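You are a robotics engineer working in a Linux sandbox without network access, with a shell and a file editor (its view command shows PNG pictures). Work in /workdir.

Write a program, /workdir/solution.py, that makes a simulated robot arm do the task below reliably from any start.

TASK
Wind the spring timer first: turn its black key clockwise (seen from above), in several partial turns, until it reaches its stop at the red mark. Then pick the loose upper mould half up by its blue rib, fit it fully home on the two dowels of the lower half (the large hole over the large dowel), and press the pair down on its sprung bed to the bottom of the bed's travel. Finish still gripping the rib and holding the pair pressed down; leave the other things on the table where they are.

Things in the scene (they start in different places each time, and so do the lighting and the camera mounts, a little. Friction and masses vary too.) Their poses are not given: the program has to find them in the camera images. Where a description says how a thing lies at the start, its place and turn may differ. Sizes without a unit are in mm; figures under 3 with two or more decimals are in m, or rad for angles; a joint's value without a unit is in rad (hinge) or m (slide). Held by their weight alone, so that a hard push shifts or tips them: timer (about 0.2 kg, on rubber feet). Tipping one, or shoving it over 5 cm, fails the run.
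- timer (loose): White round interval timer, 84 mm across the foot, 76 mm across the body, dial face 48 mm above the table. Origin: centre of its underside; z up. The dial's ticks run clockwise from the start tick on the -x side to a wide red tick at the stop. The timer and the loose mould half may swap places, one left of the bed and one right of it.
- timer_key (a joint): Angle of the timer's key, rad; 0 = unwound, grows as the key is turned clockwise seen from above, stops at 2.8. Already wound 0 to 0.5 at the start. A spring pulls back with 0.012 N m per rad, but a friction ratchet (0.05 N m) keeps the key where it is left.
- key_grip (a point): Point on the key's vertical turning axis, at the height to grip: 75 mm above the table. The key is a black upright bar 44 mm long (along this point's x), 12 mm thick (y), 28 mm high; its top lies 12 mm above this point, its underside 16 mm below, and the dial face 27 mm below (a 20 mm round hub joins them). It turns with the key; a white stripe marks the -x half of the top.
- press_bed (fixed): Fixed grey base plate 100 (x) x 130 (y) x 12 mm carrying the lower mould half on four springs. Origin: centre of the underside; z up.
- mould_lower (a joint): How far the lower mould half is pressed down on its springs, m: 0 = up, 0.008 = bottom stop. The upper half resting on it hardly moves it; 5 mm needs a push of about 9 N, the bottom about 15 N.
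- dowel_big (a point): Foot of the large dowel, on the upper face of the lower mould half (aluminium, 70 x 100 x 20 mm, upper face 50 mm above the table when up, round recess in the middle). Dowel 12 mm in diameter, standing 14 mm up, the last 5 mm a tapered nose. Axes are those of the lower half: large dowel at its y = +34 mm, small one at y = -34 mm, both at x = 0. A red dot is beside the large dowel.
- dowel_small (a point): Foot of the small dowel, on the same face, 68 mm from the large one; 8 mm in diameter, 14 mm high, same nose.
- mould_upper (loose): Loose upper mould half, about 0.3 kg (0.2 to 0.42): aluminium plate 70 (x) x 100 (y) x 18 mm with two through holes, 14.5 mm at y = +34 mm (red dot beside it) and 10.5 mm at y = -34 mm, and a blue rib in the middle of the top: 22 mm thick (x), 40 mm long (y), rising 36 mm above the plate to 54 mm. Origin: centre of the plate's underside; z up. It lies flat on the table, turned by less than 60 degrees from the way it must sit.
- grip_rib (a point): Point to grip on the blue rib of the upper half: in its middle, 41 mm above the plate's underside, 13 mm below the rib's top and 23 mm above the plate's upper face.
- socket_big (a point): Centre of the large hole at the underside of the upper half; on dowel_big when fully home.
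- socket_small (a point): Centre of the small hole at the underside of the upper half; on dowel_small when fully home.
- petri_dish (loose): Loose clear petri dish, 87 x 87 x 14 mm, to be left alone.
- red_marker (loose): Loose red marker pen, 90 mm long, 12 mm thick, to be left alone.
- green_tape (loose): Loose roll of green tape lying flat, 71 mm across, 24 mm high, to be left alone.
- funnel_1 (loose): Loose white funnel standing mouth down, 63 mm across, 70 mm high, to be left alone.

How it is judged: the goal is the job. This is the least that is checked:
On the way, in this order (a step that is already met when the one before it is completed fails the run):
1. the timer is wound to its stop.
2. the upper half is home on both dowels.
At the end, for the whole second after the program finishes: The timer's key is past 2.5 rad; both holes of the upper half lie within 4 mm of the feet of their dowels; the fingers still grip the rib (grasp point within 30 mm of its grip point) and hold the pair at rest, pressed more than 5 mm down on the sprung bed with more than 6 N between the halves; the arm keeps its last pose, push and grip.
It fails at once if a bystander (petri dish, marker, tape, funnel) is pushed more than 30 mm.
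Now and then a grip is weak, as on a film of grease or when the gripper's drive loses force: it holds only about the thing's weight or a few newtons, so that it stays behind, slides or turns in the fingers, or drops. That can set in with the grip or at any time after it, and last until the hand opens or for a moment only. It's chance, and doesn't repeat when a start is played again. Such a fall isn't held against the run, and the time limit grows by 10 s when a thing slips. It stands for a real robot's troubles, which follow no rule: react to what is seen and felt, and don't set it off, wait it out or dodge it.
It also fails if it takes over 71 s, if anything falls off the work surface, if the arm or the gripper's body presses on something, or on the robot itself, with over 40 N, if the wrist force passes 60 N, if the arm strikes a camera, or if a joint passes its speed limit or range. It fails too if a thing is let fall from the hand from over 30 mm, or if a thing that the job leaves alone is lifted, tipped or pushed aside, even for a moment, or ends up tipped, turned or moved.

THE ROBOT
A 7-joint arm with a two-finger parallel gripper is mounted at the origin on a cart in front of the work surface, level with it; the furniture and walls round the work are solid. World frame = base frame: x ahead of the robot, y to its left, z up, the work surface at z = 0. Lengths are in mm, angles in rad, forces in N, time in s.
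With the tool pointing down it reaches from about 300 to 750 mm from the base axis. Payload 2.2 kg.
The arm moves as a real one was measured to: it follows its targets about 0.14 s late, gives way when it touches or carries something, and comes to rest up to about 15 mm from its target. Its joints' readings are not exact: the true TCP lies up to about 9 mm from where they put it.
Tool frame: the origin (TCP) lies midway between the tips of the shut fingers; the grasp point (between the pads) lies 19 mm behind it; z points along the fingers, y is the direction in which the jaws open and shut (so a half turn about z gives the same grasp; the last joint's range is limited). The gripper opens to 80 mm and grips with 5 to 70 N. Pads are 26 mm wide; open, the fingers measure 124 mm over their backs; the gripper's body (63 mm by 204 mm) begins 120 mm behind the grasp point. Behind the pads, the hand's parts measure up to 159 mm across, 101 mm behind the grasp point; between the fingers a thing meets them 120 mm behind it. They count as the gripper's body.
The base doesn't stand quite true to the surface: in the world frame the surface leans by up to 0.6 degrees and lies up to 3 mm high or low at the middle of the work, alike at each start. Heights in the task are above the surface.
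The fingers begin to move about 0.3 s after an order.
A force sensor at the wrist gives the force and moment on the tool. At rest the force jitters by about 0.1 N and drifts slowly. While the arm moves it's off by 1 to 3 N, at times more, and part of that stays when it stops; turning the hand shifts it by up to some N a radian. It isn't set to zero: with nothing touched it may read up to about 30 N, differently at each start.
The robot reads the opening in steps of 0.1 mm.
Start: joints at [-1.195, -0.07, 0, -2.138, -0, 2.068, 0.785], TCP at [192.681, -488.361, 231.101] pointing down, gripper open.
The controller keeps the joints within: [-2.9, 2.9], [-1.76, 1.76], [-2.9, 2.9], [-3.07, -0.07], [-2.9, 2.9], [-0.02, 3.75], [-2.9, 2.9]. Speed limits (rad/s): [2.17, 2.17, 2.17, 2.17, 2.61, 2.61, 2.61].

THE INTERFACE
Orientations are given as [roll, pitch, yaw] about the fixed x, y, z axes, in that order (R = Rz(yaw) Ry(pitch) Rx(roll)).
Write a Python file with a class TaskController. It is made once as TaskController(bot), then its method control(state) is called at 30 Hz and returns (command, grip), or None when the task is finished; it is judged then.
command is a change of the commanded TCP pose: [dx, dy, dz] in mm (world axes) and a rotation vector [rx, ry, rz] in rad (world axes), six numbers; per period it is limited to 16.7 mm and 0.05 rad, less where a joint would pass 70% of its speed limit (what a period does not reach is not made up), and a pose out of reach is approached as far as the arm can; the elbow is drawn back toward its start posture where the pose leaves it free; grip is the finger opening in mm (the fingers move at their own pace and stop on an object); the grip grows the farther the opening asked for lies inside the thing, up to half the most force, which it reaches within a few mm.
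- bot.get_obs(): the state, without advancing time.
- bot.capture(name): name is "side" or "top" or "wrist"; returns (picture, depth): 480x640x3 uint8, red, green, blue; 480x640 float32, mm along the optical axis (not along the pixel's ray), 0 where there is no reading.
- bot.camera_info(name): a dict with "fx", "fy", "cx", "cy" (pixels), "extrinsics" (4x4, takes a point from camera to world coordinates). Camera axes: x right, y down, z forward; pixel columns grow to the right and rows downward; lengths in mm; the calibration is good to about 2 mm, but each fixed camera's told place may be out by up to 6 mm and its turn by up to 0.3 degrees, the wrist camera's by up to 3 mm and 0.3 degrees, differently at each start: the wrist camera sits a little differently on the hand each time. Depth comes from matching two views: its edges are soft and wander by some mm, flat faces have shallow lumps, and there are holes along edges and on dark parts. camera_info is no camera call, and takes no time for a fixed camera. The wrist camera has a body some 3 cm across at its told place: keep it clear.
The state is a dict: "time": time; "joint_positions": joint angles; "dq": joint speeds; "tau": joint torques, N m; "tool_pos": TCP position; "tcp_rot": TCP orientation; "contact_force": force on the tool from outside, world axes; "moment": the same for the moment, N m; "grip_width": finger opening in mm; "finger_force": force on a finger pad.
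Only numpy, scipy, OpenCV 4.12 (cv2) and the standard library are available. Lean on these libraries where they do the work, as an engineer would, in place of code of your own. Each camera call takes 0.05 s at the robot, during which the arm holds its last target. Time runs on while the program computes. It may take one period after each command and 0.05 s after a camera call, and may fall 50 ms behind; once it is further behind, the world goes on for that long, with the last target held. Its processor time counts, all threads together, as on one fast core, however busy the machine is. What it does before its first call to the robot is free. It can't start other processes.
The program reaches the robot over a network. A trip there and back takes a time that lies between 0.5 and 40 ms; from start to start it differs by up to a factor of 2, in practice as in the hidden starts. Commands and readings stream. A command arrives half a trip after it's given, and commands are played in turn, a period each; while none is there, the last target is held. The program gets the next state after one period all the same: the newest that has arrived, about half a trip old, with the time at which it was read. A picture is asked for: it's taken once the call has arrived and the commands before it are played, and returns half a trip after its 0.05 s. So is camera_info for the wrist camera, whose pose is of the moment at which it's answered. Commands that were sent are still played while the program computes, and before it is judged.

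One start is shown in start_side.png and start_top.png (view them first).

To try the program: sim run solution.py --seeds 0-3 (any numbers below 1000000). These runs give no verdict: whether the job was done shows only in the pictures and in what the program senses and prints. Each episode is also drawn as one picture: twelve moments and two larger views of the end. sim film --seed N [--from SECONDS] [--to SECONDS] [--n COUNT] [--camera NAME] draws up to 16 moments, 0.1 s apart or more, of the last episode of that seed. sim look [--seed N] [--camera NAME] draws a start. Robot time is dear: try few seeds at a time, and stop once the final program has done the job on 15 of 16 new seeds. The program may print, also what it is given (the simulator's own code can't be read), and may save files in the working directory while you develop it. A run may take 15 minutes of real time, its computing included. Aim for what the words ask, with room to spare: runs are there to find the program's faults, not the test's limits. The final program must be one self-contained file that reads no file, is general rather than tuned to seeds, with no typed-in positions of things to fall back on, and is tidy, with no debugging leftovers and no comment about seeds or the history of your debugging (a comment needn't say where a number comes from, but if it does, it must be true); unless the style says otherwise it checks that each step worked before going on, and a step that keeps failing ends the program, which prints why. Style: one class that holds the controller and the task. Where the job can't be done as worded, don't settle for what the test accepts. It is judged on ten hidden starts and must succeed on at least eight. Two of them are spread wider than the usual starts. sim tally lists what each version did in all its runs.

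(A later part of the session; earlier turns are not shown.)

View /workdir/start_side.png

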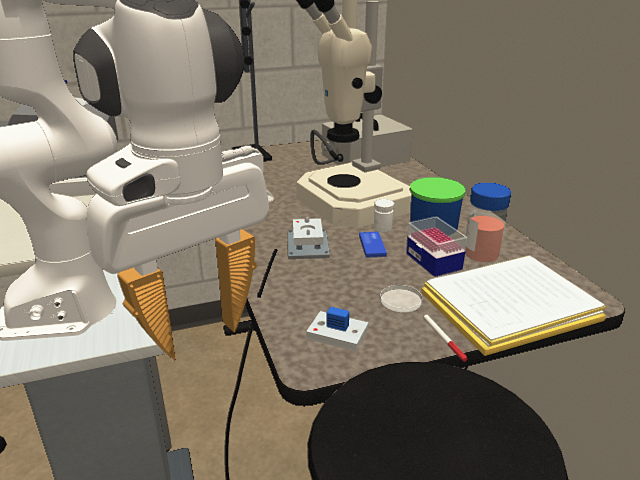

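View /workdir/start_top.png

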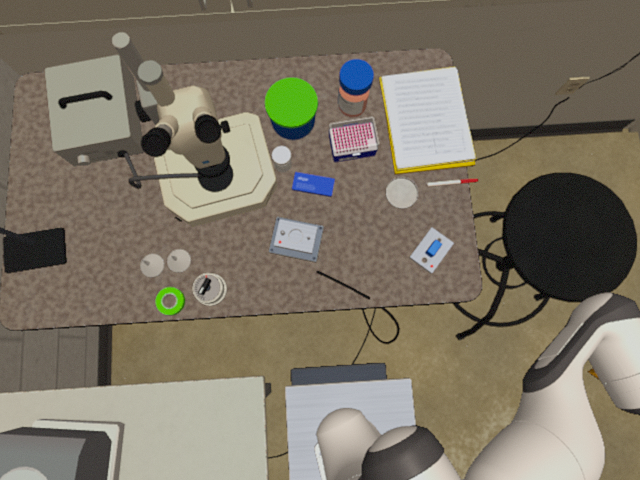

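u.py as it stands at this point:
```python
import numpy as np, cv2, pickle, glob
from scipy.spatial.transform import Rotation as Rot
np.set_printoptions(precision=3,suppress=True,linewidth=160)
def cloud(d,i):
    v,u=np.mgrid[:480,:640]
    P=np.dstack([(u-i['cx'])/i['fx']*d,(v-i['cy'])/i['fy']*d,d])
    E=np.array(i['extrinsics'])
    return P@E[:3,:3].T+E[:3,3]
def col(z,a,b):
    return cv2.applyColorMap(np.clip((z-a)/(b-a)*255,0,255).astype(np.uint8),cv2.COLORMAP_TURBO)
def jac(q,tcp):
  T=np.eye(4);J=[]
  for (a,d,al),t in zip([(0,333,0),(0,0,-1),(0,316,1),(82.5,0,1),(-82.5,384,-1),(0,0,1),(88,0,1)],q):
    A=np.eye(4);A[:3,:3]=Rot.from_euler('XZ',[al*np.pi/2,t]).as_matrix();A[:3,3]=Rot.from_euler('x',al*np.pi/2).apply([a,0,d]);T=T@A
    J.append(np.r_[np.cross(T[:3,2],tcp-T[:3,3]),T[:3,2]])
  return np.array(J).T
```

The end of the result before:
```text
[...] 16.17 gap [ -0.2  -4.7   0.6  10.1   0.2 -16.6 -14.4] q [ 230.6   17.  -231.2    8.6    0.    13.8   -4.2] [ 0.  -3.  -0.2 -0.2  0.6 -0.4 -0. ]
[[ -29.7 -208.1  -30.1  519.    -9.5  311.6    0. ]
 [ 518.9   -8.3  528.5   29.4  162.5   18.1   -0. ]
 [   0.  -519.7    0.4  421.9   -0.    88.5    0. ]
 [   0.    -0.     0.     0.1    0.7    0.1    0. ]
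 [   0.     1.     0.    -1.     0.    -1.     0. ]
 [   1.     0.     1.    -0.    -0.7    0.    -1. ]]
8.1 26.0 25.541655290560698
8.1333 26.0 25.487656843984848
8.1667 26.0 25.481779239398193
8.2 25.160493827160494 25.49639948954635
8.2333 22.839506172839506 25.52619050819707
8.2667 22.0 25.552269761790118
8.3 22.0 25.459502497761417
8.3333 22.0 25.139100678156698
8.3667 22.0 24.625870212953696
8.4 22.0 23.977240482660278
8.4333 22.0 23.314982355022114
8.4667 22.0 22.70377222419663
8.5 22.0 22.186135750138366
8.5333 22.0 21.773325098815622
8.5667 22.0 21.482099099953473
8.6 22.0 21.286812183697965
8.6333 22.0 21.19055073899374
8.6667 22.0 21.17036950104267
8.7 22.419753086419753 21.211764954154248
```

```bash
cd /workdir; cat > solution.py <<'E'
"""Wind the spring timer, then fit the upper mould half on its dowels and press it down.

The top camera finds the things roughly and the wrist camera measures them closely. A thing's
pose is a 4x4 frame on one of its flat, upward faces. A hand pose is the six numbers
[x, y, z, lean about x, lean about y, yaw], with the yaw not wrapped. Units: mm, rad, N, s.
"""
from collections import deque
from types import SimpleNamespace

import cv2
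import numpy as np
from scipy.optimize import least_squares
from scipy.spatial.transform import Rotation


class TaskController:
    """The task is a generator that yields one command per period. A step that fails raises
    RuntimeError; the stage it belongs to tries again a few times, then the program gives up."""

    DT = 1 / 30

    # Timer
    DIAL_Z, KEY_TOP_Z, KEY_GRIP_Z = 48.0, 87.0, 75.0
    KEY_SIZE = (44.0, 12.0)
    KEY_TRAVEL = 2.8
    TICK_PITCH, TICK_RADII = 0.2, (26.5, 28.0, 29.5)
    STRIPE_START, STRIPE_HALF_WIDTH = 5.0, 1.8
    PARTIAL_TURN = 1.0

    # Mould
    PLATE_SIZE = (70.0, 100.0)
    PLATE_THICKNESS, RIB_HEIGHT, RIB_GRIP_Z = 18.0, 36.0, 23.0
    RIB_SIZE = (22.0, 40.0)
    RED_DOT = (-24.0, 36.0)
    LOWER_Z, DOWEL_HEIGHT, BED_TRAVEL = 50.0, 14.0, 8.0
    PRESS_FORCE = 23.0

    # Arm and hand
    GRASP_DEPTH, PAD_HALF_WIDTH = 19.0, 12.0
    HOVER_Z = 112.0          # clears the key, yet keeps the wrist under the microscope's eyepieces
    WRIST_LIMIT = 2.72       # range of the last joint, less a margin
    LAG_PERIODS = 5
    KP, KI = 0.5, 4.0
    BIAS_LIMIT = np.array([30.0, 30.0, 30.0, 0.15, 0.15, 0.2])

    def __init__(self, bot):
        self.bot = bot
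        self.task = self.run()
        self.state = None
        self.grip = 80.0
        self.rng = np.random.default_rng(0)

    def control(self, state):
        self.state = state
        return next(self.task, None)

    # ------------------------------------------------------------------ the task

    def run(self):
        self.start_servo()
        try:
            self.survey()
            yield from self.retry("winding the timer", self.wind_timer, 3)
            yield from self.retry("closing the mould", self.close_mould, 5)
            self.say("done: timer wound, mould closed and held pressed down")
        except RuntimeError as error:
            self.say(f"giving up: {error}")

    def retry(self, name, stage, tries):
        for _ in range(tries):
            try:
                return (yield from stage())
            except RuntimeError as error:
                self.say(f"{name}: {error}")
                reason = error
                yield from self.back_off()
        raise RuntimeError(f"{name} failed {tries} times, last because {reason}")

    def say(self, text):
        print(f"[{self.state['time']:5.1f} s] {text}")

    def back_off(self):
        """Set down whatever is held, let go, and rise clear of the things on the table."""
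        self.relax()
        if self.carrying and self.holds(self.rib_width):
            yield from self.set_down()
        self.carrying = False
        yield from self.open_hand(max(self.grip, self.state["grip_width"] + 25))
        self.relax()
        yield from self.rise()

    def wind_timer(self):
        """Grip the key, turn it part of the way, let go and look, until it is at the red tick."""
        self.grip = 80.0
        yield from self.move(self.key_grasp(self.KEY_TRAVEL, self.HOVER_Z))
        yield from self.settle(5.0, 0.05)
        view = self.look("wrist")
        self.calibrate_hand_eye(view)
        to_go = self.measure_timer(self.look("wrist"), 25.0)
        for _ in range(7):
            self.say(f"key is {to_go:.2f} rad from its stop")
            if to_go < 0.04:
                break
            turns_left = np.ceil(to_go / self.PARTIAL_TURN)
            turn = to_go / turns_left + (0.05 if turns_left == 1 else 0.0)
            yield from self.turn_key(turn)
            to_go = self.measure_timer(self.look("wrist"), 12.0)
        else:
            raise RuntimeError("the key does not reach its stop")
        self.grip = 80.0
        yield from self.rise()
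        to_go = self.measure_timer(self.look("wrist"), 12.0)
        if to_go > 0.1:
            raise RuntimeError(f"seen from above, the key is still {to_go:.2f} rad short")

    def key_grasp(self, turn, z=None):
        """The hand pose on the key that is nearest to the present one and leaves room to turn."""
        grasps = [self.hand_pose(self.key @ self.frame(z=self.KEY_GRIP_Z - self.KEY_TOP_Z, yaw=yaw))
                  for yaw in (0.0, np.pi)]
        grasps = [g for g in grasps if abs(self.wrist_angle(g)) < self.WRIST_LIMIT]
        roomy = [g for g in grasps if self.wrist_angle(g) + turn < self.WRIST_LIMIT]
        grasp = (min(roomy, key=lambda g: abs(g[5] - self.ref[5])) if roomy
                 else min(grasps, key=self.wrist_angle))
        if z is not None:
            grasp[2] = z
        return grasp

    def turn_key(self, turn):
        grasp = self.key_grasp(turn)
        self.grip = 44.0
        if abs(grasp[5] - self.ref[5]) > 0.3:
            yield from self.rise()
            yield from self.move(self.key_grasp(turn, self.HOVER_Z))
        if self.ref[2] > grasp[2] + 20:
            yield from self.move(self.key_grasp(turn, self.HOVER_Z - 10))
            yield from self.move(grasp, speed=80.0)
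            yield from self.settle(2.5, 0.03)
            self.measure_timer(self.look("wrist"), 12.0)
            grasp = self.key_grasp(turn)
        yield from self.move(grasp, speed=80.0)
        yield from self.settle(1.2, 0.03)
        yield from self.close_hand(self.KEY_SIZE[1], "key")
        self.servoed[:3] = False
        goal = self.ref.copy()
        goal[5] -= turn
        yield from self.move(goal, spin=0.9)
        yield from self.wait(0.3)
        self.relax()
        yield from self.open_hand(44.0)

    def close_mould(self):
        if self.seated:
            self.measure_upper(self.look("wrist"))
        yield from self.pick_upper()
        if not self.is_home(3.0):
            yield from self.carry_to_bed()
            yield from self.fit_on_dowels()
        yield from self.press()

    def rib_grasp(self, quarter_turns, upper):
        return upper @ self.frame(z=self.RIB_GRIP_Z + 1.0, yaw=quarter_turns * np.pi / 2)

    def choose_grasp(self):
        """Of the four grips on the rib, the best that the wrist can take both here and at the bed.

        Grips across the rib's thickness come first, the one with the camera at the large hole
        before the other."""
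        for quarter_turns in (1, 3, 0, 2):
            poses = [self.hand_pose(self.rib_grasp(quarter_turns, face))
                     for face in (self.upper, self.lower)]
            if all(abs(self.wrist_angle(pose)) < self.WRIST_LIMIT for pose in poses):
                return quarter_turns, poses[0]
        raise RuntimeError("no grip on the rib is within the wrist's range")

    def pick_upper(self):
        self.grip = 80.0
        for _ in range(3):
            _, above = self.choose_grasp()
            above[2:5] = max(self.HOVER_Z, above[2] + 40), 0.0, 0.0
            yield from self.move(above)
            yield from self.settle(5.0, 0.05)
            self.measure_upper(self.look("wrist"))
            quarter_turns, grasp = self.choose_grasp()
            if np.hypot(*(grasp - above)[:2]) < 25 and abs(grasp[5] - above[5]) < 0.3:
                break
        else:
            raise RuntimeError("the upper half is not seen in the same place twice")
        if np.hypot(*grasp[3:5]) > 0.6:
            raise RuntimeError("the upper half lies too steeply to be gripped by its rib")
        self.rib_width = self.RIB_SIZE[1 - quarter_turns % 2]
        self.grip = self.rib_width + 28
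        yield from self.move(grasp + np.r_[45 * self.upper[:3, 2], 0, 0, 0])
        yield from self.move(grasp + np.r_[10 * self.upper[:3, 2], 0, 0, 0], speed=100.0)
        yield from self.settle(3.0, 0.03)
        self.measure_upper(self.look("wrist"))
        yield from self.move(self.hand_pose(self.rib_grasp(quarter_turns, self.upper)), speed=40.0)
        yield from self.settle(1.2, 0.02)
        yield from self.close_hand(self.rib_width, "rib")
        self.relax()
        self.measure_held(self.look("wrist"), expected=False)
        self.first_hold = self.hold
        if self.upper[2, 3] < self.PLATE_THICKNESS + 12:
            self.resting_place = self.upper

    def hand_for(self, upper):
        """The hand pose that puts the held half at the given pose."""
        return self.pose_vector(upper @ np.linalg.inv(self.hold))

    def over_lower(self, gap):
        """The upper half's pose, lined up with the lower half, with this gap between the two."""
        return self.lower @ self.frame(z=self.PLATE_THICKNESS + gap)

    def slip(self):
        """How far (mm, rad) the half has moved in the fingers since it was gripped."""
        shift = np.linalg.inv(self.first_hold) @ self.hold
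        return np.linalg.norm(shift[:3, 3]), Rotation.from_matrix(shift[:3, :3]).magnitude()

    def carry_to_bed(self):
        self.carrying = True
        yield from self.move(self.ref + [0, 0, 22, 0, 0, 0], speed=80.0)
        yield from self.settle(4.0, 0.05)
        self.measure_held(self.look("wrist"))
        shift, turn = self.slip()
        if shift > 4 or turn > 0.1:
            raise RuntimeError(f"the rib slips on lifting ({shift:.0f} mm, {turn:.2f} rad)")

        # Stop short of the bed, so that the camera sees past the held half to the lower one.
        goal = self.hand_for(self.over_lower(self.DOWEL_HEIGHT + 18))
        goal[:2] -= 28 * np.array([np.cos(goal[5]), np.sin(goal[5])])
        yield from self.carry(goal)

    def carry(self, goal):
        """Move the held half up, across and down, high enough for the dowels and the key."""
        path = np.linspace(self.ref[:2], goal[:2], 30)
        near_key = np.linalg.norm(path - self.key[:2, 3], axis=1).min() < 90
        underside = (self.KEY_TOP_Z if near_key else self.LOWER_Z + self.DOWEL_HEIGHT) + 20
        z = max(underside + self.PLATE_THICKNESS + self.hold[2, 3], goal[2])
        yield from self.move(np.r_[self.ref[:2], z, self.ref[3:]], speed=150.0)
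        yield from self.move(np.r_[goal[:2], z, goal[3:]], speed=220.0)
        if z > goal[2] + 6:
            yield from self.move(goal, speed=100.0)

    def set_down(self):
        """Lower the held half onto the table where it last lay flat."""
        self.carrying = False
        goal = self.hand_for(self.resting_place)
        if np.hypot(*(goal - self.ref)[:2]) > 10:
            yield from self.carry(goal + [0, 0, 30, 0, 0, 0])
        yield from self.descend(goal - [0, 0, 6, 0, 0, 0], 40.0, 6.0)
        self.upper = self.resting_place

    def fit_on_dowels(self):
        """Line the holes up by camera, then lower the half until it bears on the lower one."""
        for attempt in range(3):
            yield from self.settle(2.5, 0.02)
            view = self.look("wrist")
            self.measure_held(view)
            if self.slip()[1] > 0.3:
                raise RuntimeError("the rib has turned too far in the fingers")
            self.measure_lower(view)
            start = self.ref.copy()
            yield from self.move(self.hand_for(self.over_lower(self.DOWEL_HEIGHT + 14)), speed=80.0)
            self.measure_held(self.look("wrist"))
            yield from self.move(self.hand_for(self.over_lower(self.DOWEL_HEIGHT + 3)), speed=25.0)
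            yield from self.settle(0.8, 0.012)
            yield from self.descend(self.hand_for(self.over_lower(-5.0)), 20.0, 8.0)
            self.measure_held(self.look("wrist"))
            if self.is_home(2.0):
                self.carrying = False
                return
            self.say("the holes missed the dowels, lifting off")
            self.relax()
            yield from self.move(np.r_[self.ref[:2], start[2], self.ref[3:]], speed=80.0)
            yield from self.move(start, speed=80.0)
        raise RuntimeError("the upper half does not go onto the dowels")

    def offset_from_home(self):
        """The worse hole's distance from its dowel's axis, and its height over the unpressed bed."""
        holes = np.array([[0, y, -self.PLATE_THICKNESS, 1] for y in (34.0, -34.0)])
        offsets = holes @ (np.linalg.inv(self.lower) @ self.upper).T - holes * [0, 1, 0, 0]
        return np.hypot(offsets[:, 0], offsets[:, 1]).max(), offsets[:, 2].max()

    def is_home(self, max_height):
        aside, height = self.offset_from_home()
        self.seated = aside < 4.0 and height < max_height
        return self.seated

    def press(self):
        """Push until the force is well past that of the springs, and check the bed's travel."""
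        self.ref[[0, 1, 5]] = self.measured()[[0, 1, 5]]
        self.servoed[2] = False
        steady = 0
        for _ in range(150):
            missing = self.PRESS_FORCE - (self.state["contact_force"][2] - self.free_force)
            self.ref[2] -= np.clip(5.0 * missing, -40.0, 40.0) * self.DT
            steady = steady + 1 if abs(missing) < 1.5 else 0
            if steady >= 10:
                break
            if not self.holds(self.rib_width):
                raise RuntimeError("the rib was lost while pressing")
            yield self.step()
        else:
            raise RuntimeError("the pressing force does not build up")
        self.measure_held(self.look("wrist"))
        aside, height = self.offset_from_home()
        shift, turn = self.slip()
        self.say(f"pressed {-height:.1f} mm down, holes within {aside:.1f} mm of the dowels")
        if not self.is_home(1.5 - self.BED_TRAVEL):
            raise RuntimeError("the pair is not at the bottom of the bed's travel")
        if shift > 3.5 or turn > 0.1:
            raise RuntimeError(f"the rib has slipped ({shift:.0f} mm, {turn:.2f} rad)")

    # ------------------------------------------------------------------ arm and hand

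    def start_servo(self):
        tool = self.frame()
        tool[:3, :3] = Rotation.from_euler("xyz", self.state["tcp_rot"]).as_matrix()
        tool[:3, 3] = self.state["tool_pos"]
        self.camera_in_tool = np.linalg.inv(tool) @ self.bot.camera_info("wrist")["extrinsics"]
        self.camera_shift = np.zeros(3)
        self.ref = self.pose_vector(tool)
        self.sent = self.ref.copy()
        self.recent_refs = deque([self.ref.copy()], self.LAG_PERIODS)
        self.bias = np.zeros(6)
        self.error = np.zeros(6)
        self.servoed = np.ones(6, bool)
        self.carrying = self.seated = False
        self.stop_yaw = None

    def measured(self):
        rotation = Rotation.from_euler("xyz", self.state["tcp_rot"])
        lean_and_yaw = self.lean_and_yaw(rotation.as_matrix(), self.ref[5])
        return np.r_[self.state["tool_pos"], lean_and_yaw]

    def step(self):
        """One period's command: the reference plus a PI correction for joint friction and sag."""
        self.error = (self.recent_refs[0] - self.measured()) * self.servoed
        self.recent_refs.append(self.ref.copy())
        self.bias = np.clip(self.bias + self.KI * self.DT * self.error,
                            -self.BIAS_LIMIT, self.BIAS_LIMIT)
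        change = self.ref + self.bias + self.KP * self.error - self.sent
        change /= max(1.0, np.linalg.norm(change[:3]) / 16.0, np.linalg.norm(change[3:]) / 0.048)
        before = self.rotation(self.sent)
        self.sent = self.sent + change
        turn = (self.rotation(self.sent) * before.inv()).as_rotvec()
        return np.r_[change[:3], turn], self.grip

    def relax(self):
        """Take the pose the hand has as the reference, which ends any push."""
        self.ref = self.measured()
        self.recent_refs.extend([self.ref.copy()] * self.LAG_PERIODS)
        self.bias = np.clip(self.bias, -self.BIAS_LIMIT / 5, self.BIAS_LIMIT / 5)
        self.servoed[:] = True

    def path(self, goal, speed, spin):
        """Poses, one per period, along a straight line with smooth ends."""
        change = goal - self.ref
        cruise = max(np.linalg.norm(change[:3]) / speed, np.linalg.norm(change[3:]) / spin)
        periods = int(cruise / self.DT) + 1
        pace = np.convolve(np.ones(periods), np.hanning(int(np.clip(periods, 8, 20))))
        return self.ref + np.outer(np.cumsum(pace) / pace.sum(), change)

    def move(self, goal, speed=350.0, spin=1.25):
        """A move that expects to touch nothing new; a knock or a lost load ends it."""
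        usual_force = self.state["contact_force"].copy()
        for self.ref in self.path(goal, speed, spin):
            yield self.step()
            jolt = self.state["contact_force"] - usual_force
            usual_force += jolt * self.DT
            if np.linalg.norm(jolt) > 15:
                raise RuntimeError("the hand ran into something")
            if self.carrying and not self.holds(self.rib_width):
                self.upper = self.pose_matrix(self.measured()) @ self.hold
                raise RuntimeError("the upper half fell out of the fingers")

    def rise(self):
        goal = self.ref.copy()
        goal[2] = max(self.HOVER_Z, goal[2] + 5)
        yield from self.move(goal, speed=150.0)
        yield from self.settle(6.0, 0.05)

    def descend(self, goal, speed, max_force):
        """Go down towards the goal until the hand is pushed back with the given force."""
        self.free_force = self.state["contact_force"][2]
        poses = self.path(goal, speed, 0.5)
        for self.ref in np.vstack([poses, np.tile(poses[-1], (12, 1))]):
            yield self.step()
            if self.state["contact_force"][2] - self.free_force > max_force:
                break
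        self.servoed[:3] = False
        yield from self.wait(0.2)

    def wait(self, seconds):
        for _ in range(round(seconds / self.DT)):
            yield self.step()

    def settle(self, distance, angle, patience=1.5):
        """Wait until the hand is still and close to its reference, or the patience runs out."""
        steady = 0
        for _ in range(round(patience / self.DT)):
            last = self.measured()
            yield self.step()
            now = self.measured()
            error = (self.ref - now) * self.servoed
            close = np.linalg.norm(error[:3]) < distance and np.linalg.norm(error[3:]) < angle
            still = np.linalg.norm((now - last)[:3]) < 8 * self.DT
            steady = steady + 1 if close and still else 0
            if steady >= 3:
                return

    def holds(self, width):
        return -4 < self.state["grip_width"] - width < 8

    def close_hand(self, width, name):
        self.grip = 0.0
        self.servoed[:] = False
        widths = deque(maxlen=4)
        for _ in range(50):
            yield self.step()
            widths.append(self.state["grip_width"])
            if len(widths) == 4 and widths[-1] < width + 8 and np.ptp(widths) < 0.3:
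                break
        self.servoed[:] = True
        if not self.holds(width):
            raise RuntimeError(f"the fingers closed to {widths[-1]:.0f} mm, not on the {name}")

    def open_hand(self, width):
        self.grip = min(width, 80.0)
        for _ in range(45):
            yield self.step()
            if self.state["grip_width"] > self.grip - 3:
                return

    # ------------------------------------------------------------------ poses

    @staticmethod
    def frame(x=0.0, y=0.0, z=0.0, yaw=0.0):
        c, s = np.cos(yaw), np.sin(yaw)
        return np.array([[c, -s, 0, x], [s, c, 0, y], [0, 0, 1, z], [0, 0, 0, 1.0]])

    @staticmethod
    def yaw_of(frame):
        return np.arctan2(frame[1, 0], frame[0, 0])

    @staticmethod
    def wrap(angle, middle=0.0):
        return (angle - middle + np.pi) % (2 * np.pi) - np.pi + middle

    @staticmethod
    def lean_to(normal):
        """The least rotation that takes the z axis to this normal."""
        return Rotation.align_vectors([normal], [[0, 0, 1.0]])[0]

    @staticmethod
    def rotation(pose):
        return (Rotation.from_rotvec([pose[3], pose[4], 0.0])
                * Rotation.from_euler("xyz", [np.pi, 0.0, pose[5]]))

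    @staticmethod
    def wrist_angle(pose):
        """The last joint's angle at a hand pose that points about straight down."""
        return np.pi / 4 + np.arctan2(pose[1], pose[0]) - pose[5]

    def lean_and_yaw(self, tool_rotation, near_yaw):
        lean = self.lean_to(-tool_rotation[:, 2])
        yaw = self.yaw_of(lean.as_matrix().T @ tool_rotation)
        return np.r_[lean.as_rotvec()[:2], self.wrap(yaw, near_yaw)]

    def pose_vector(self, tool):
        mid_yaw = np.pi / 4 + np.arctan2(tool[1, 3], tool[0, 3])
        return np.r_[tool[:3, 3], self.lean_and_yaw(tool[:3, :3], mid_yaw)]

    def pose_matrix(self, pose):
        tool = self.frame(*pose[:3])
        tool[:3, :3] = self.rotation(pose).as_matrix()
        return tool

    def hand_pose(self, grasp):
        """The hand pose for a frame at the grasp point, z up and x towards the wrist camera."""
        return self.pose_vector(grasp @ self.frame(z=-self.GRASP_DEPTH) @ np.diag([1.0, -1, -1, 1]))

    # ------------------------------------------------------------------ finding the things

    def survey(self):
        """Rough poses of the bed, the timer's key and the upper half, from the top camera."""
        view = self.look("top")
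        table = self.level(view, self.frame(520, 0, 0), (360, 700), (25, 10, 6))
        view.pose = self.frame(*table[:2, 3]) @ np.linalg.inv(table) @ view.pose

        x, y = np.meshgrid(np.arange(250, 800, 2.5), np.arange(-550, 550, 2.5))
        rgb, height = self.sample(view, self.frame(z=self.LOWER_Z), x, y)
        evidence = self.evidence(height, 12.0)
        in_reach = np.abs(np.hypot(x, y) - 520) < 200

        # The timer is a disc at the height of the dial with something black on it.
        brightness = rgb.max(axis=2)
        black = (brightness < 0.5 * np.median(brightness[in_reach])) & ~(height < -15)
        radius = np.hypot(*np.mgrid[-20:21, -20:21]) * 2.5
        disc = (radius < 35) / np.sum(radius < 35) - (radius > 44) / np.sum(radius > 44)
        score = (cv2.filter2D(np.where(black, 1, evidence).astype(np.float32), -1, disc)
                 + np.minimum(cv2.blur(black.astype(np.float32), (25, 25)) * 8, 0.8)) * in_reach
        if score.max() < 1.8:
            raise RuntimeError("the top camera does not see the timer")
        timer = np.array([x.flat[score.argmax()], y.flat[score.argmax()]])
        u, v = np.meshgrid(*[np.arange(-32.0, 33.0)] * 2)
        rgb_key, _ = self.sample(view, self.frame(*timer, self.KEY_GRIP_Z), u, v)
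        dark = rgb_key.max(axis=2) < 0.6 * np.median(rgb_key.max(axis=2))
        spread = np.cov(u[dark], v[dark])
        yaw = np.arctan2(2 * spread[0, 1], spread[0, 0] - spread[1, 1]) / 2
        self.key = self.frame(*timer, self.KEY_TOP_Z, yaw)

        # The lower half is the grey plate at its height.
        evidence[(np.hypot(x - timer[0], y - timer[1]) < 50) | (self.blueness(rgb) > 0.2)] = -1
        score = cv2.blur(evidence, (27, 27)) - 0.5 * cv2.blur(evidence, (61, 61))
        best = np.argmax(score * in_reach)
        face, fit = self.match(view, self.frame(x.flat[best], y.flat[best], self.LOWER_Z),
                               self.PLATE_SIZE, 30.0, np.pi / 2, 14.0)
        if fit < 0.6:
            raise RuntimeError("the top camera does not see the lower mould half")
        self.lower = self.turn_to_red_dot(view, face)

        # The upper half is the plate under a raised blue patch.
        ribs = (self.blueness(rgb) > 0.25) & (np.abs(height) < 20) & in_reach
        _, _, stats, centres = cv2.connectedComponentsWithStats(ribs.astype(np.uint8))
        plates = [self.match(view, self.frame(x[int(r), int(c)], y[int(r), int(c)],
                                              self.PLATE_THICKNESS),
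                             self.PLATE_SIZE, 10.0, np.pi / 2, 9.0)
                  for (c, r), area in zip(centres[1:], stats[1:, cv2.CC_STAT_AREA]) if area > 40]
        if not plates:
            raise RuntimeError("the top camera does not see the upper mould half")
        self.upper = self.turn_to_red_dot(view, max(plates, key=lambda plate: plate[1])[0])
        self.resting_place = self.upper

    def calibrate_hand_eye(self, view):
        """Correct the wrist camera's told place by where it sees the two fingertips."""
        x, y = np.meshgrid(np.arange(-4, 24, 0.25), np.arange(-56, 56.1, 0.25))
        tips = view.tool @ np.diag([1.0, -1, -1, 1])
        rgb, _ = self.sample(view, tips, x, y)
        orange = (rgb[..., 2] < 0.48 * rgb[..., 0]) & (rgb[..., 1] > 0.45 * rgb[..., 0])
        corners = []
        for side in (1, -1):
            finger = orange & (side * y > 25)
            at_tip = finger & (x > np.max(x[finger], initial=0.0) - 5)
            if at_tip.sum() < 100:
                return
            corners.append([x[finger].max(), side * np.percentile(side * y[at_tip], 2)])
        seen = np.mean(corners, axis=0)
        shift = np.array([self.PAD_HALF_WIDTH - seen[0], seen[1], 0.0])
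        if np.linalg.norm(shift) < 6:
            self.camera_shift += shift

    def measure_timer(self, view, reach):
        """Update the key's pose, and return the clockwise angle left to the red tick."""
        dial = self.key @ self.frame(z=self.DIAL_Z - self.KEY_TOP_Z)
        dial = self.level(view, dial, (56, 56), (18, 4, 1.5))
        if dial[2, 2] < np.cos(0.1):
            raise RuntimeError("the timer's dial is not seen level")
        top = dial @ self.frame(z=self.KEY_TOP_Z - self.DIAL_Z)
        top, fit = self.match(view, top, self.KEY_SIZE, reach, np.pi / 2, 8.0)
        if fit < 0.4:
            raise RuntimeError("the wrist camera does not see the key")
        top = self.fit_stripe(view, top)
        self.key = self.frame(*top[:3, 3], self.yaw_of(top))
        self.find_red_tick(view, top @ self.frame(z=self.DIAL_Z - self.KEY_TOP_Z))
        return self.wrap(self.yaw_of(self.key) + np.pi - self.stop_yaw, self.KEY_TRAVEL / 2)

    def fit_stripe(self, view, top):
        """Turn the key's frame so that the white stripe is at -x, and fit it to the stripe."""
        x, y = np.meshgrid(np.arange(8.0, 18.0), np.arange(-3.0, 3.1, 0.5))
        plus, minus = (self.sample(view, top, side * x, y)[0].mean() for side in (1, -1))
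        if plus > minus:
            top = top @ self.frame(yaw=np.pi)
        outline = [(x, side * self.STRIPE_HALF_WIDTH, 0, side)
                   for x in np.arange(-19.0, -6.0) for side in (1, -1)]
        outline = np.array(outline + [(-self.STRIPE_START, y, 1, 0) for y in np.linspace(-1, 1, 5)])
        for reach in (3.0, 1.5):
            steps, rgb, _ = self.profiles(view, top, outline, reach)
            fall = -np.gradient(rgb.mean(axis=2), axis=1)
            top = self.fit_outline(top, outline, steps[fall.argmax(axis=1)])
        return top

    def find_red_tick(self, view, dial):
        """Slide the dial's pattern of ticks round the ring that is seen; it may be partly hidden."""
        angles = np.arange(720) * np.pi / 360
        rgb, height = self.sample(view, dial, np.outer(self.TICK_RADII, np.cos(angles)),
                                  np.outer(self.TICK_RADII, np.sin(angles)))
        seen = np.any(np.abs(height) < 3, axis=0) & ~np.any(height > 4, axis=0)
        if seen.sum() < 120:
            raise RuntimeError("the timer's ticks are hidden")
        rgb = rgb.mean(axis=0)
        green = rgb[:, 1] / np.median(rgb[seen, 1])
        red = np.clip(self.redness(rgb) * 3 - 0.5, 0, 1) * seen
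        ink = (np.clip(2 * (1 - green), 0, 1) - 0.3) * seen
        from_stop = self.wrap(angles, self.KEY_TRAVEL / 2)
        ticks = ((np.abs(self.wrap(from_stop * 2 * np.pi / self.TICK_PITCH)) < 0.9)
                 & (from_stop > -0.1) & (from_stop < self.KEY_TRAVEL + 0.1))
        stop = np.abs(from_stop) < 0.06
        score = np.array([ink @ np.roll(ticks, k) + 2 * red @ np.roll(stop, k) for k in range(720)])
        yaws = angles + self.yaw_of(dial)
        if self.stop_yaw is not None:
            score -= 5 * np.minimum(np.abs(self.wrap(yaws - self.stop_yaw)), 1.0)
        self.stop_yaw = yaws[score.argmax()]

    def measure_upper(self, view):
        """Find the upper half by its rib, wherever it is in the view and however it leans."""
        rib_top = self.find_rib(view)
        face = self.level(view, rib_top @ self.frame(z=-self.RIB_HEIGHT), (70, 70), (8, 3, 1.5))
        face = face @ self.frame(yaw=self.yaw_of(np.linalg.inv(face) @ self.upper))
        face, fit = self.match(view, face, self.PLATE_SIZE, 16.0, np.pi / 2, 4.0)
        if fit < 0.6:
            raise RuntimeError("the wrist camera does not see the upper half's plate")
        self.upper = self.fit_plate(view, self.turn_to_red_dot(view, face))

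    def measure_held(self, view, expected=True):
        """Measure the upper half's pose in the hand."""
        if expected:
            self.upper = view.tool @ self.hold
        self.measure_upper(view)
        self.hold = np.linalg.inv(view.tool) @ self.upper

    def measure_lower(self, view):
        face = self.level(view, self.lower, self.PLATE_SIZE, (16, 4, 1.5), tilt=False)
        face, fit = self.match(view, face, self.PLATE_SIZE, 22.0, 0.25, 5.0)
        if fit < 0.6:
            raise RuntimeError("the wrist camera does not see the lower half")
        self.lower = self.fit_plate(view, face)

    def find_rib(self, view):
        """A frame on the top of the rib: the best upward plane through the raised blue points."""
        rows, columns = np.nonzero((self.blueness(view.rgb) > 0.25) & (view.depth > 0))
        rays = np.linalg.solve(view.lens, np.stack([columns, rows, np.ones_like(rows)]))
        points = (rays * view.depth[rows, columns]).T @ view.pose[:3, :3].T + view.pose[:3, 3]
        distance = np.linalg.norm(points[:, :2] - self.upper[:2, 3], axis=1)
        points = points[(points[:, 2] > 28) & (distance < min(160, np.min(
            distance[points[:, 2] > 28], initial=np.inf) + 55))]
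        if len(points) < 200:
            raise RuntimeError("the wrist camera does not see the rib")
        points = points[::len(points) // 600 + 1]
        a, b, c = points[self.rng.integers(len(points), size=(3, 200))]
        normals = np.cross(b - a, c - a)
        normals /= np.linalg.norm(normals, axis=1, keepdims=True) + 1e-9
        on_plane = np.abs(points @ normals.T - np.sum(a * normals, axis=1)) < 1.0
        top = points[on_plane[:, np.argmax(on_plane.sum(axis=0) * (np.abs(normals[:, 2]) > 0.75))]]
        normal = np.linalg.eigh(np.cov(top.T))[1][:, 0]
        rib_top = self.frame(*top.mean(axis=0))
        rib_top[:3, :3] = self.lean_to(normal * np.sign(normal[2])).as_matrix()
        return rib_top

    def turn_to_red_dot(self, view, face):
        """Give a plate's frame a half turn if the red dot is at its other end."""
        u, v = np.meshgrid(*[np.arange(-7.0, 8.0)] * 2)
        x, y = self.RED_DOT
        here, opposite = (np.percentile(self.redness(
            self.sample(view, face, side * x + u, side * y + v)[0]), 92) for side in (1, -1))
        return face @ self.frame(yaw=np.pi) if opposite > here + 0.06 else face

    def fit_plate(self, view, face):
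        """Fit a plate's frame to the edges of its face in the colour picture."""
        half_x, half_y = np.array(self.PLATE_SIZE) / 2
        outline = np.array(
            [(s * half_x, y, s, 0) for s in (1, -1) for y in np.arange(3 - half_y, half_y - 2, 2)]
            + [(x, s * half_y, 0, s) for s in (1, -1) for x in np.arange(3 - half_x, half_x - 2, 2)])
        for reach in (4.0, 2.0):
            _, _, height = self.profiles(view, face, outline, 6.0)
            free = outline[(np.abs(height[:, 0]) < 3) & (height[:, -1] < -3)
                           & ~np.any(height > 3, axis=1)]
            if min(np.count_nonzero(free[:, 2]), np.count_nonzero(free[:, 3])) < 6:
                raise RuntimeError("too little of a mould half's outline is in view")
            steps, rgb, _ = self.profiles(view, face, free, reach)
            # The face is plain, so its edge is the first marked change on the way out.
            change = np.linalg.norm(np.gradient(rgb, axis=1), axis=2)
            peak = ((change >= cv2.dilate(change, np.ones((1, 5))))
                    & (change > 0.45 * change.max(axis=1, keepdims=True)))
            face = self.fit_outline(face, free, steps[peak.argmax(axis=1)])
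        return face

    # ------------------------------------------------------------------ vision tools

    def look(self, camera):
        rgb, depth = self.bot.capture(camera)
        info = self.bot.camera_info(camera)
        view = SimpleNamespace(
            rgb=rgb.astype(np.float32), depth=depth, pose=np.array(info["extrinsics"], float),
            lens=np.array([[info["fx"], 0, info["cx"]], [0, info["fy"], info["cy"]], [0, 0, 1]]))
        if camera == "wrist":
            view.tool = view.pose @ np.linalg.inv(self.camera_in_tool)
            view.pose[:3, 3] += view.tool[:3, :3] @ self.camera_shift
        return view

    @staticmethod
    def blueness(rgb):
        return (rgb[..., 2] - rgb[..., 0]) / (rgb[..., 2] + rgb[..., 0] + 20)

    @staticmethod
    def redness(rgb):
        """High for red, but not for the orange of the fingers."""
        red, green, blue = np.moveaxis(rgb, -1, 0)
        return (red - green - 1.5 * np.abs(green - blue)) / (red + green + 20)

    @staticmethod
    def sample(view, face, x, y):
        """Look towards points (x, y) of a face: the colour seen, and its height over the face."""
        in_camera = np.linalg.inv(view.pose) @ face
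        project = view.lens @ in_camera[:3]
        u, v, distance = (row[0] * x + row[1] * y + row[3] for row in project)
        u, v = (u / distance).astype(np.float32), (v / distance).astype(np.float32)
        depth = cv2.remap(view.depth, u, v, cv2.INTER_NEAREST)
        camera_height = np.linalg.inv(in_camera)[2, 3]
        height = np.where(depth > 0, camera_height * (1 - depth / distance), np.nan)
        return cv2.remap(view.rgb, u, v, cv2.INTER_LINEAR), height

    @staticmethod
    def evidence(height, tolerance):
        """+1 where a face is seen, -1 where the view passes through it, 0 where it is hidden."""
        return (np.abs(height) < tolerance).astype(np.float32) - (height < -tolerance)

    def level(self, view, face, size, tolerances, tilt=True):
        """Move a frame onto the flat surface that is seen near it."""
        x, y = np.meshgrid(*[np.linspace(-side / 2, side / 2, 60) for side in size])
        for number, tolerance in enumerate(tolerances):
            _, height = self.sample(view, face, x, y)
            near = np.abs(height) < tolerance
            if near.sum() < 100:
                raise RuntimeError("a surface is not where it was expected")
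            if number == 0 or not tilt:
                face = face @ self.frame(z=np.median(height[near]))
                continue
            terms = np.c_[x[near], y[near], np.ones(near.sum())]
            slope_x, slope_y, z = np.linalg.lstsq(terms, height[near], rcond=None)[0]
            correction = self.frame(z=z)
            correction[:3, :3] = self.lean_to([-slope_x, -slope_y, 1.0]).as_matrix()
            face = face @ correction
        return face

    def match(self, view, face, size, reach, max_turn, tolerance):
        """Search the depth near a frame for a raised rectangle; return its frame and fit (to 1)."""
        cell, border = 1.5, 8.0
        half = np.array(size) / 2
        span = int((np.hypot(*half) + border) / cell)
        extent = span + int(reach / cell)
        grid = np.arange(-extent, extent + 1) * cell
        evidence = self.evidence(self.sample(view, face, *np.meshgrid(grid, grid))[1], tolerance)
        x, y = np.meshgrid(*[np.arange(-span, span + 1, dtype=np.float32) * cell] * 2)
        best_score = -np.inf
        for yaw in np.linspace(-max_turn, max_turn, int(max_turn / 0.025) + 1):
            c, s = np.cos(yaw), np.sin(yaw)
            outside = np.maximum(np.abs(c * x + s * y) - half[0], np.abs(c * y - s * x) - half[1])
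            template = (np.clip(-outside / cell, -1, 1) * (outside < border)).astype(np.float32)
            _, score, _, place = cv2.minMaxLoc(cv2.matchTemplate(evidence, template, cv2.TM_CCORR))
            if score > best_score:
                best_score, best = score, (yaw, *place, template)
        yaw, column, row, template = best
        seen = evidence[row:row + len(template), column:column + len(template)] * template
        inside, around = (np.sum(seen[part]) / (np.abs(seen[part]).sum() + 10)
                          for part in (template > 0, template < 0))
        return face @ self.frame(grid[column + span], grid[row + span], 0, yaw), min(inside, around)

    def profiles(self, view, face, outline, reach):
        """Samples across an outline, given as rows of (x, y, outward x, outward y)."""
        steps = np.arange(-reach, reach + 0.1, 0.2)
        x, y = (outline[:, [axis]] + outline[:, [axis + 2]] * steps for axis in (0, 1))
        return (steps, *self.sample(view, face, x, y))

    def fit_outline(self, face, outline, offsets):
        """Slide and turn a frame so that its outline moves outward by the offsets found."""
        x, y, out_x, out_y = outline.T
        terms = np.c_[out_x, out_y, (x * out_y - y * out_x) / 30]
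        fit = least_squares(lambda p: terms @ p - offsets, np.zeros(3), lambda p: terms.copy(),
                            loss="soft_l1", f_scale=0.2, ftol=1e-4)
        return face @ self.frame(fit.x[0], fit.x[1], 0.0, fit.x[2] / 30)
E
cat > off.py <<'E'
from u import *
import time
from solution import TaskController as TC
class B:
    def capture(s,n): return s.f[0]
    def camera_info(s,n): return s.f[1]
def d(c,T): return np.r_[T[:3,3],c.yaw_of(T),T[:2,2]]
if __name__=='__main__':
  b=B();c=TC(b);o=pickle.load(open(glob.glob('d/p0*')[0],'rb'))
  c.state=o['st'];b.f=o['wrist'];c.start_servo();b.f=o['top']
  t=time.process_time();c.survey();print(time.process_time()-t,d(c,c.key),d(c,c.lower),d(c,c.upper))
  log,pics=pickle.load(open('d/p1.pk','rb'))
  b.f=pics[0];c.calibrate_hand_eye(c.look('wrist'));print(c.camera_shift)
  c.calibrate_hand_eye(c.look('wrist'));print(c.camera_shift)
  for k in (0,1):
    b.f=pics[k];t=time.process_time();print(c.measure_timer(c.look('wrist'),25),d(c,c.key),c.stop_yaw,time.process_time()-t)
  b.f=pics[2];t=time.process_time();c.measure_lower(c.look('wrist'));print(d(c,c.lower),time.process_time()-t)
  for k in (3,4):
    b.f=pics[k];t=time.process_time();c.measure_upper(c.look('wrist'));print(d(c,c.upper),time.process_time()-t)
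E
OMP_NUM_THREADS=1 python3 off.py
```

```text
1.1790342150000002 [ 492.5  -202.5    87.     -0.38    0.      0.  ] [522.5    38.     50.      0.051   0.      0.   ] [494.    260.5    18.     -1.469   0.      0.   ]
[0.75 1.5  0.  ]
[0.75 1.5  0.  ]
2.3474678439323733 [ 498.786 -219.084   89.964   -0.261    0.       0.   ] 0.5328918154931035 0.3420829580000002
2.3736477827122875 [ 498.627 -219.3     89.596   -0.268    0.       0.   ] 0.5000724125149738 0.22346923100000016
[530.88   24.885  51.763  -0.013   0.      0.   ] 0.07183545600000008
[503.874 248.717  20.18   -1.396  -0.02   -0.002] 0.33811793199999984
[503.928 248.779  20.208  -1.396  -0.017  -0.002] 0.33444399800000024
```

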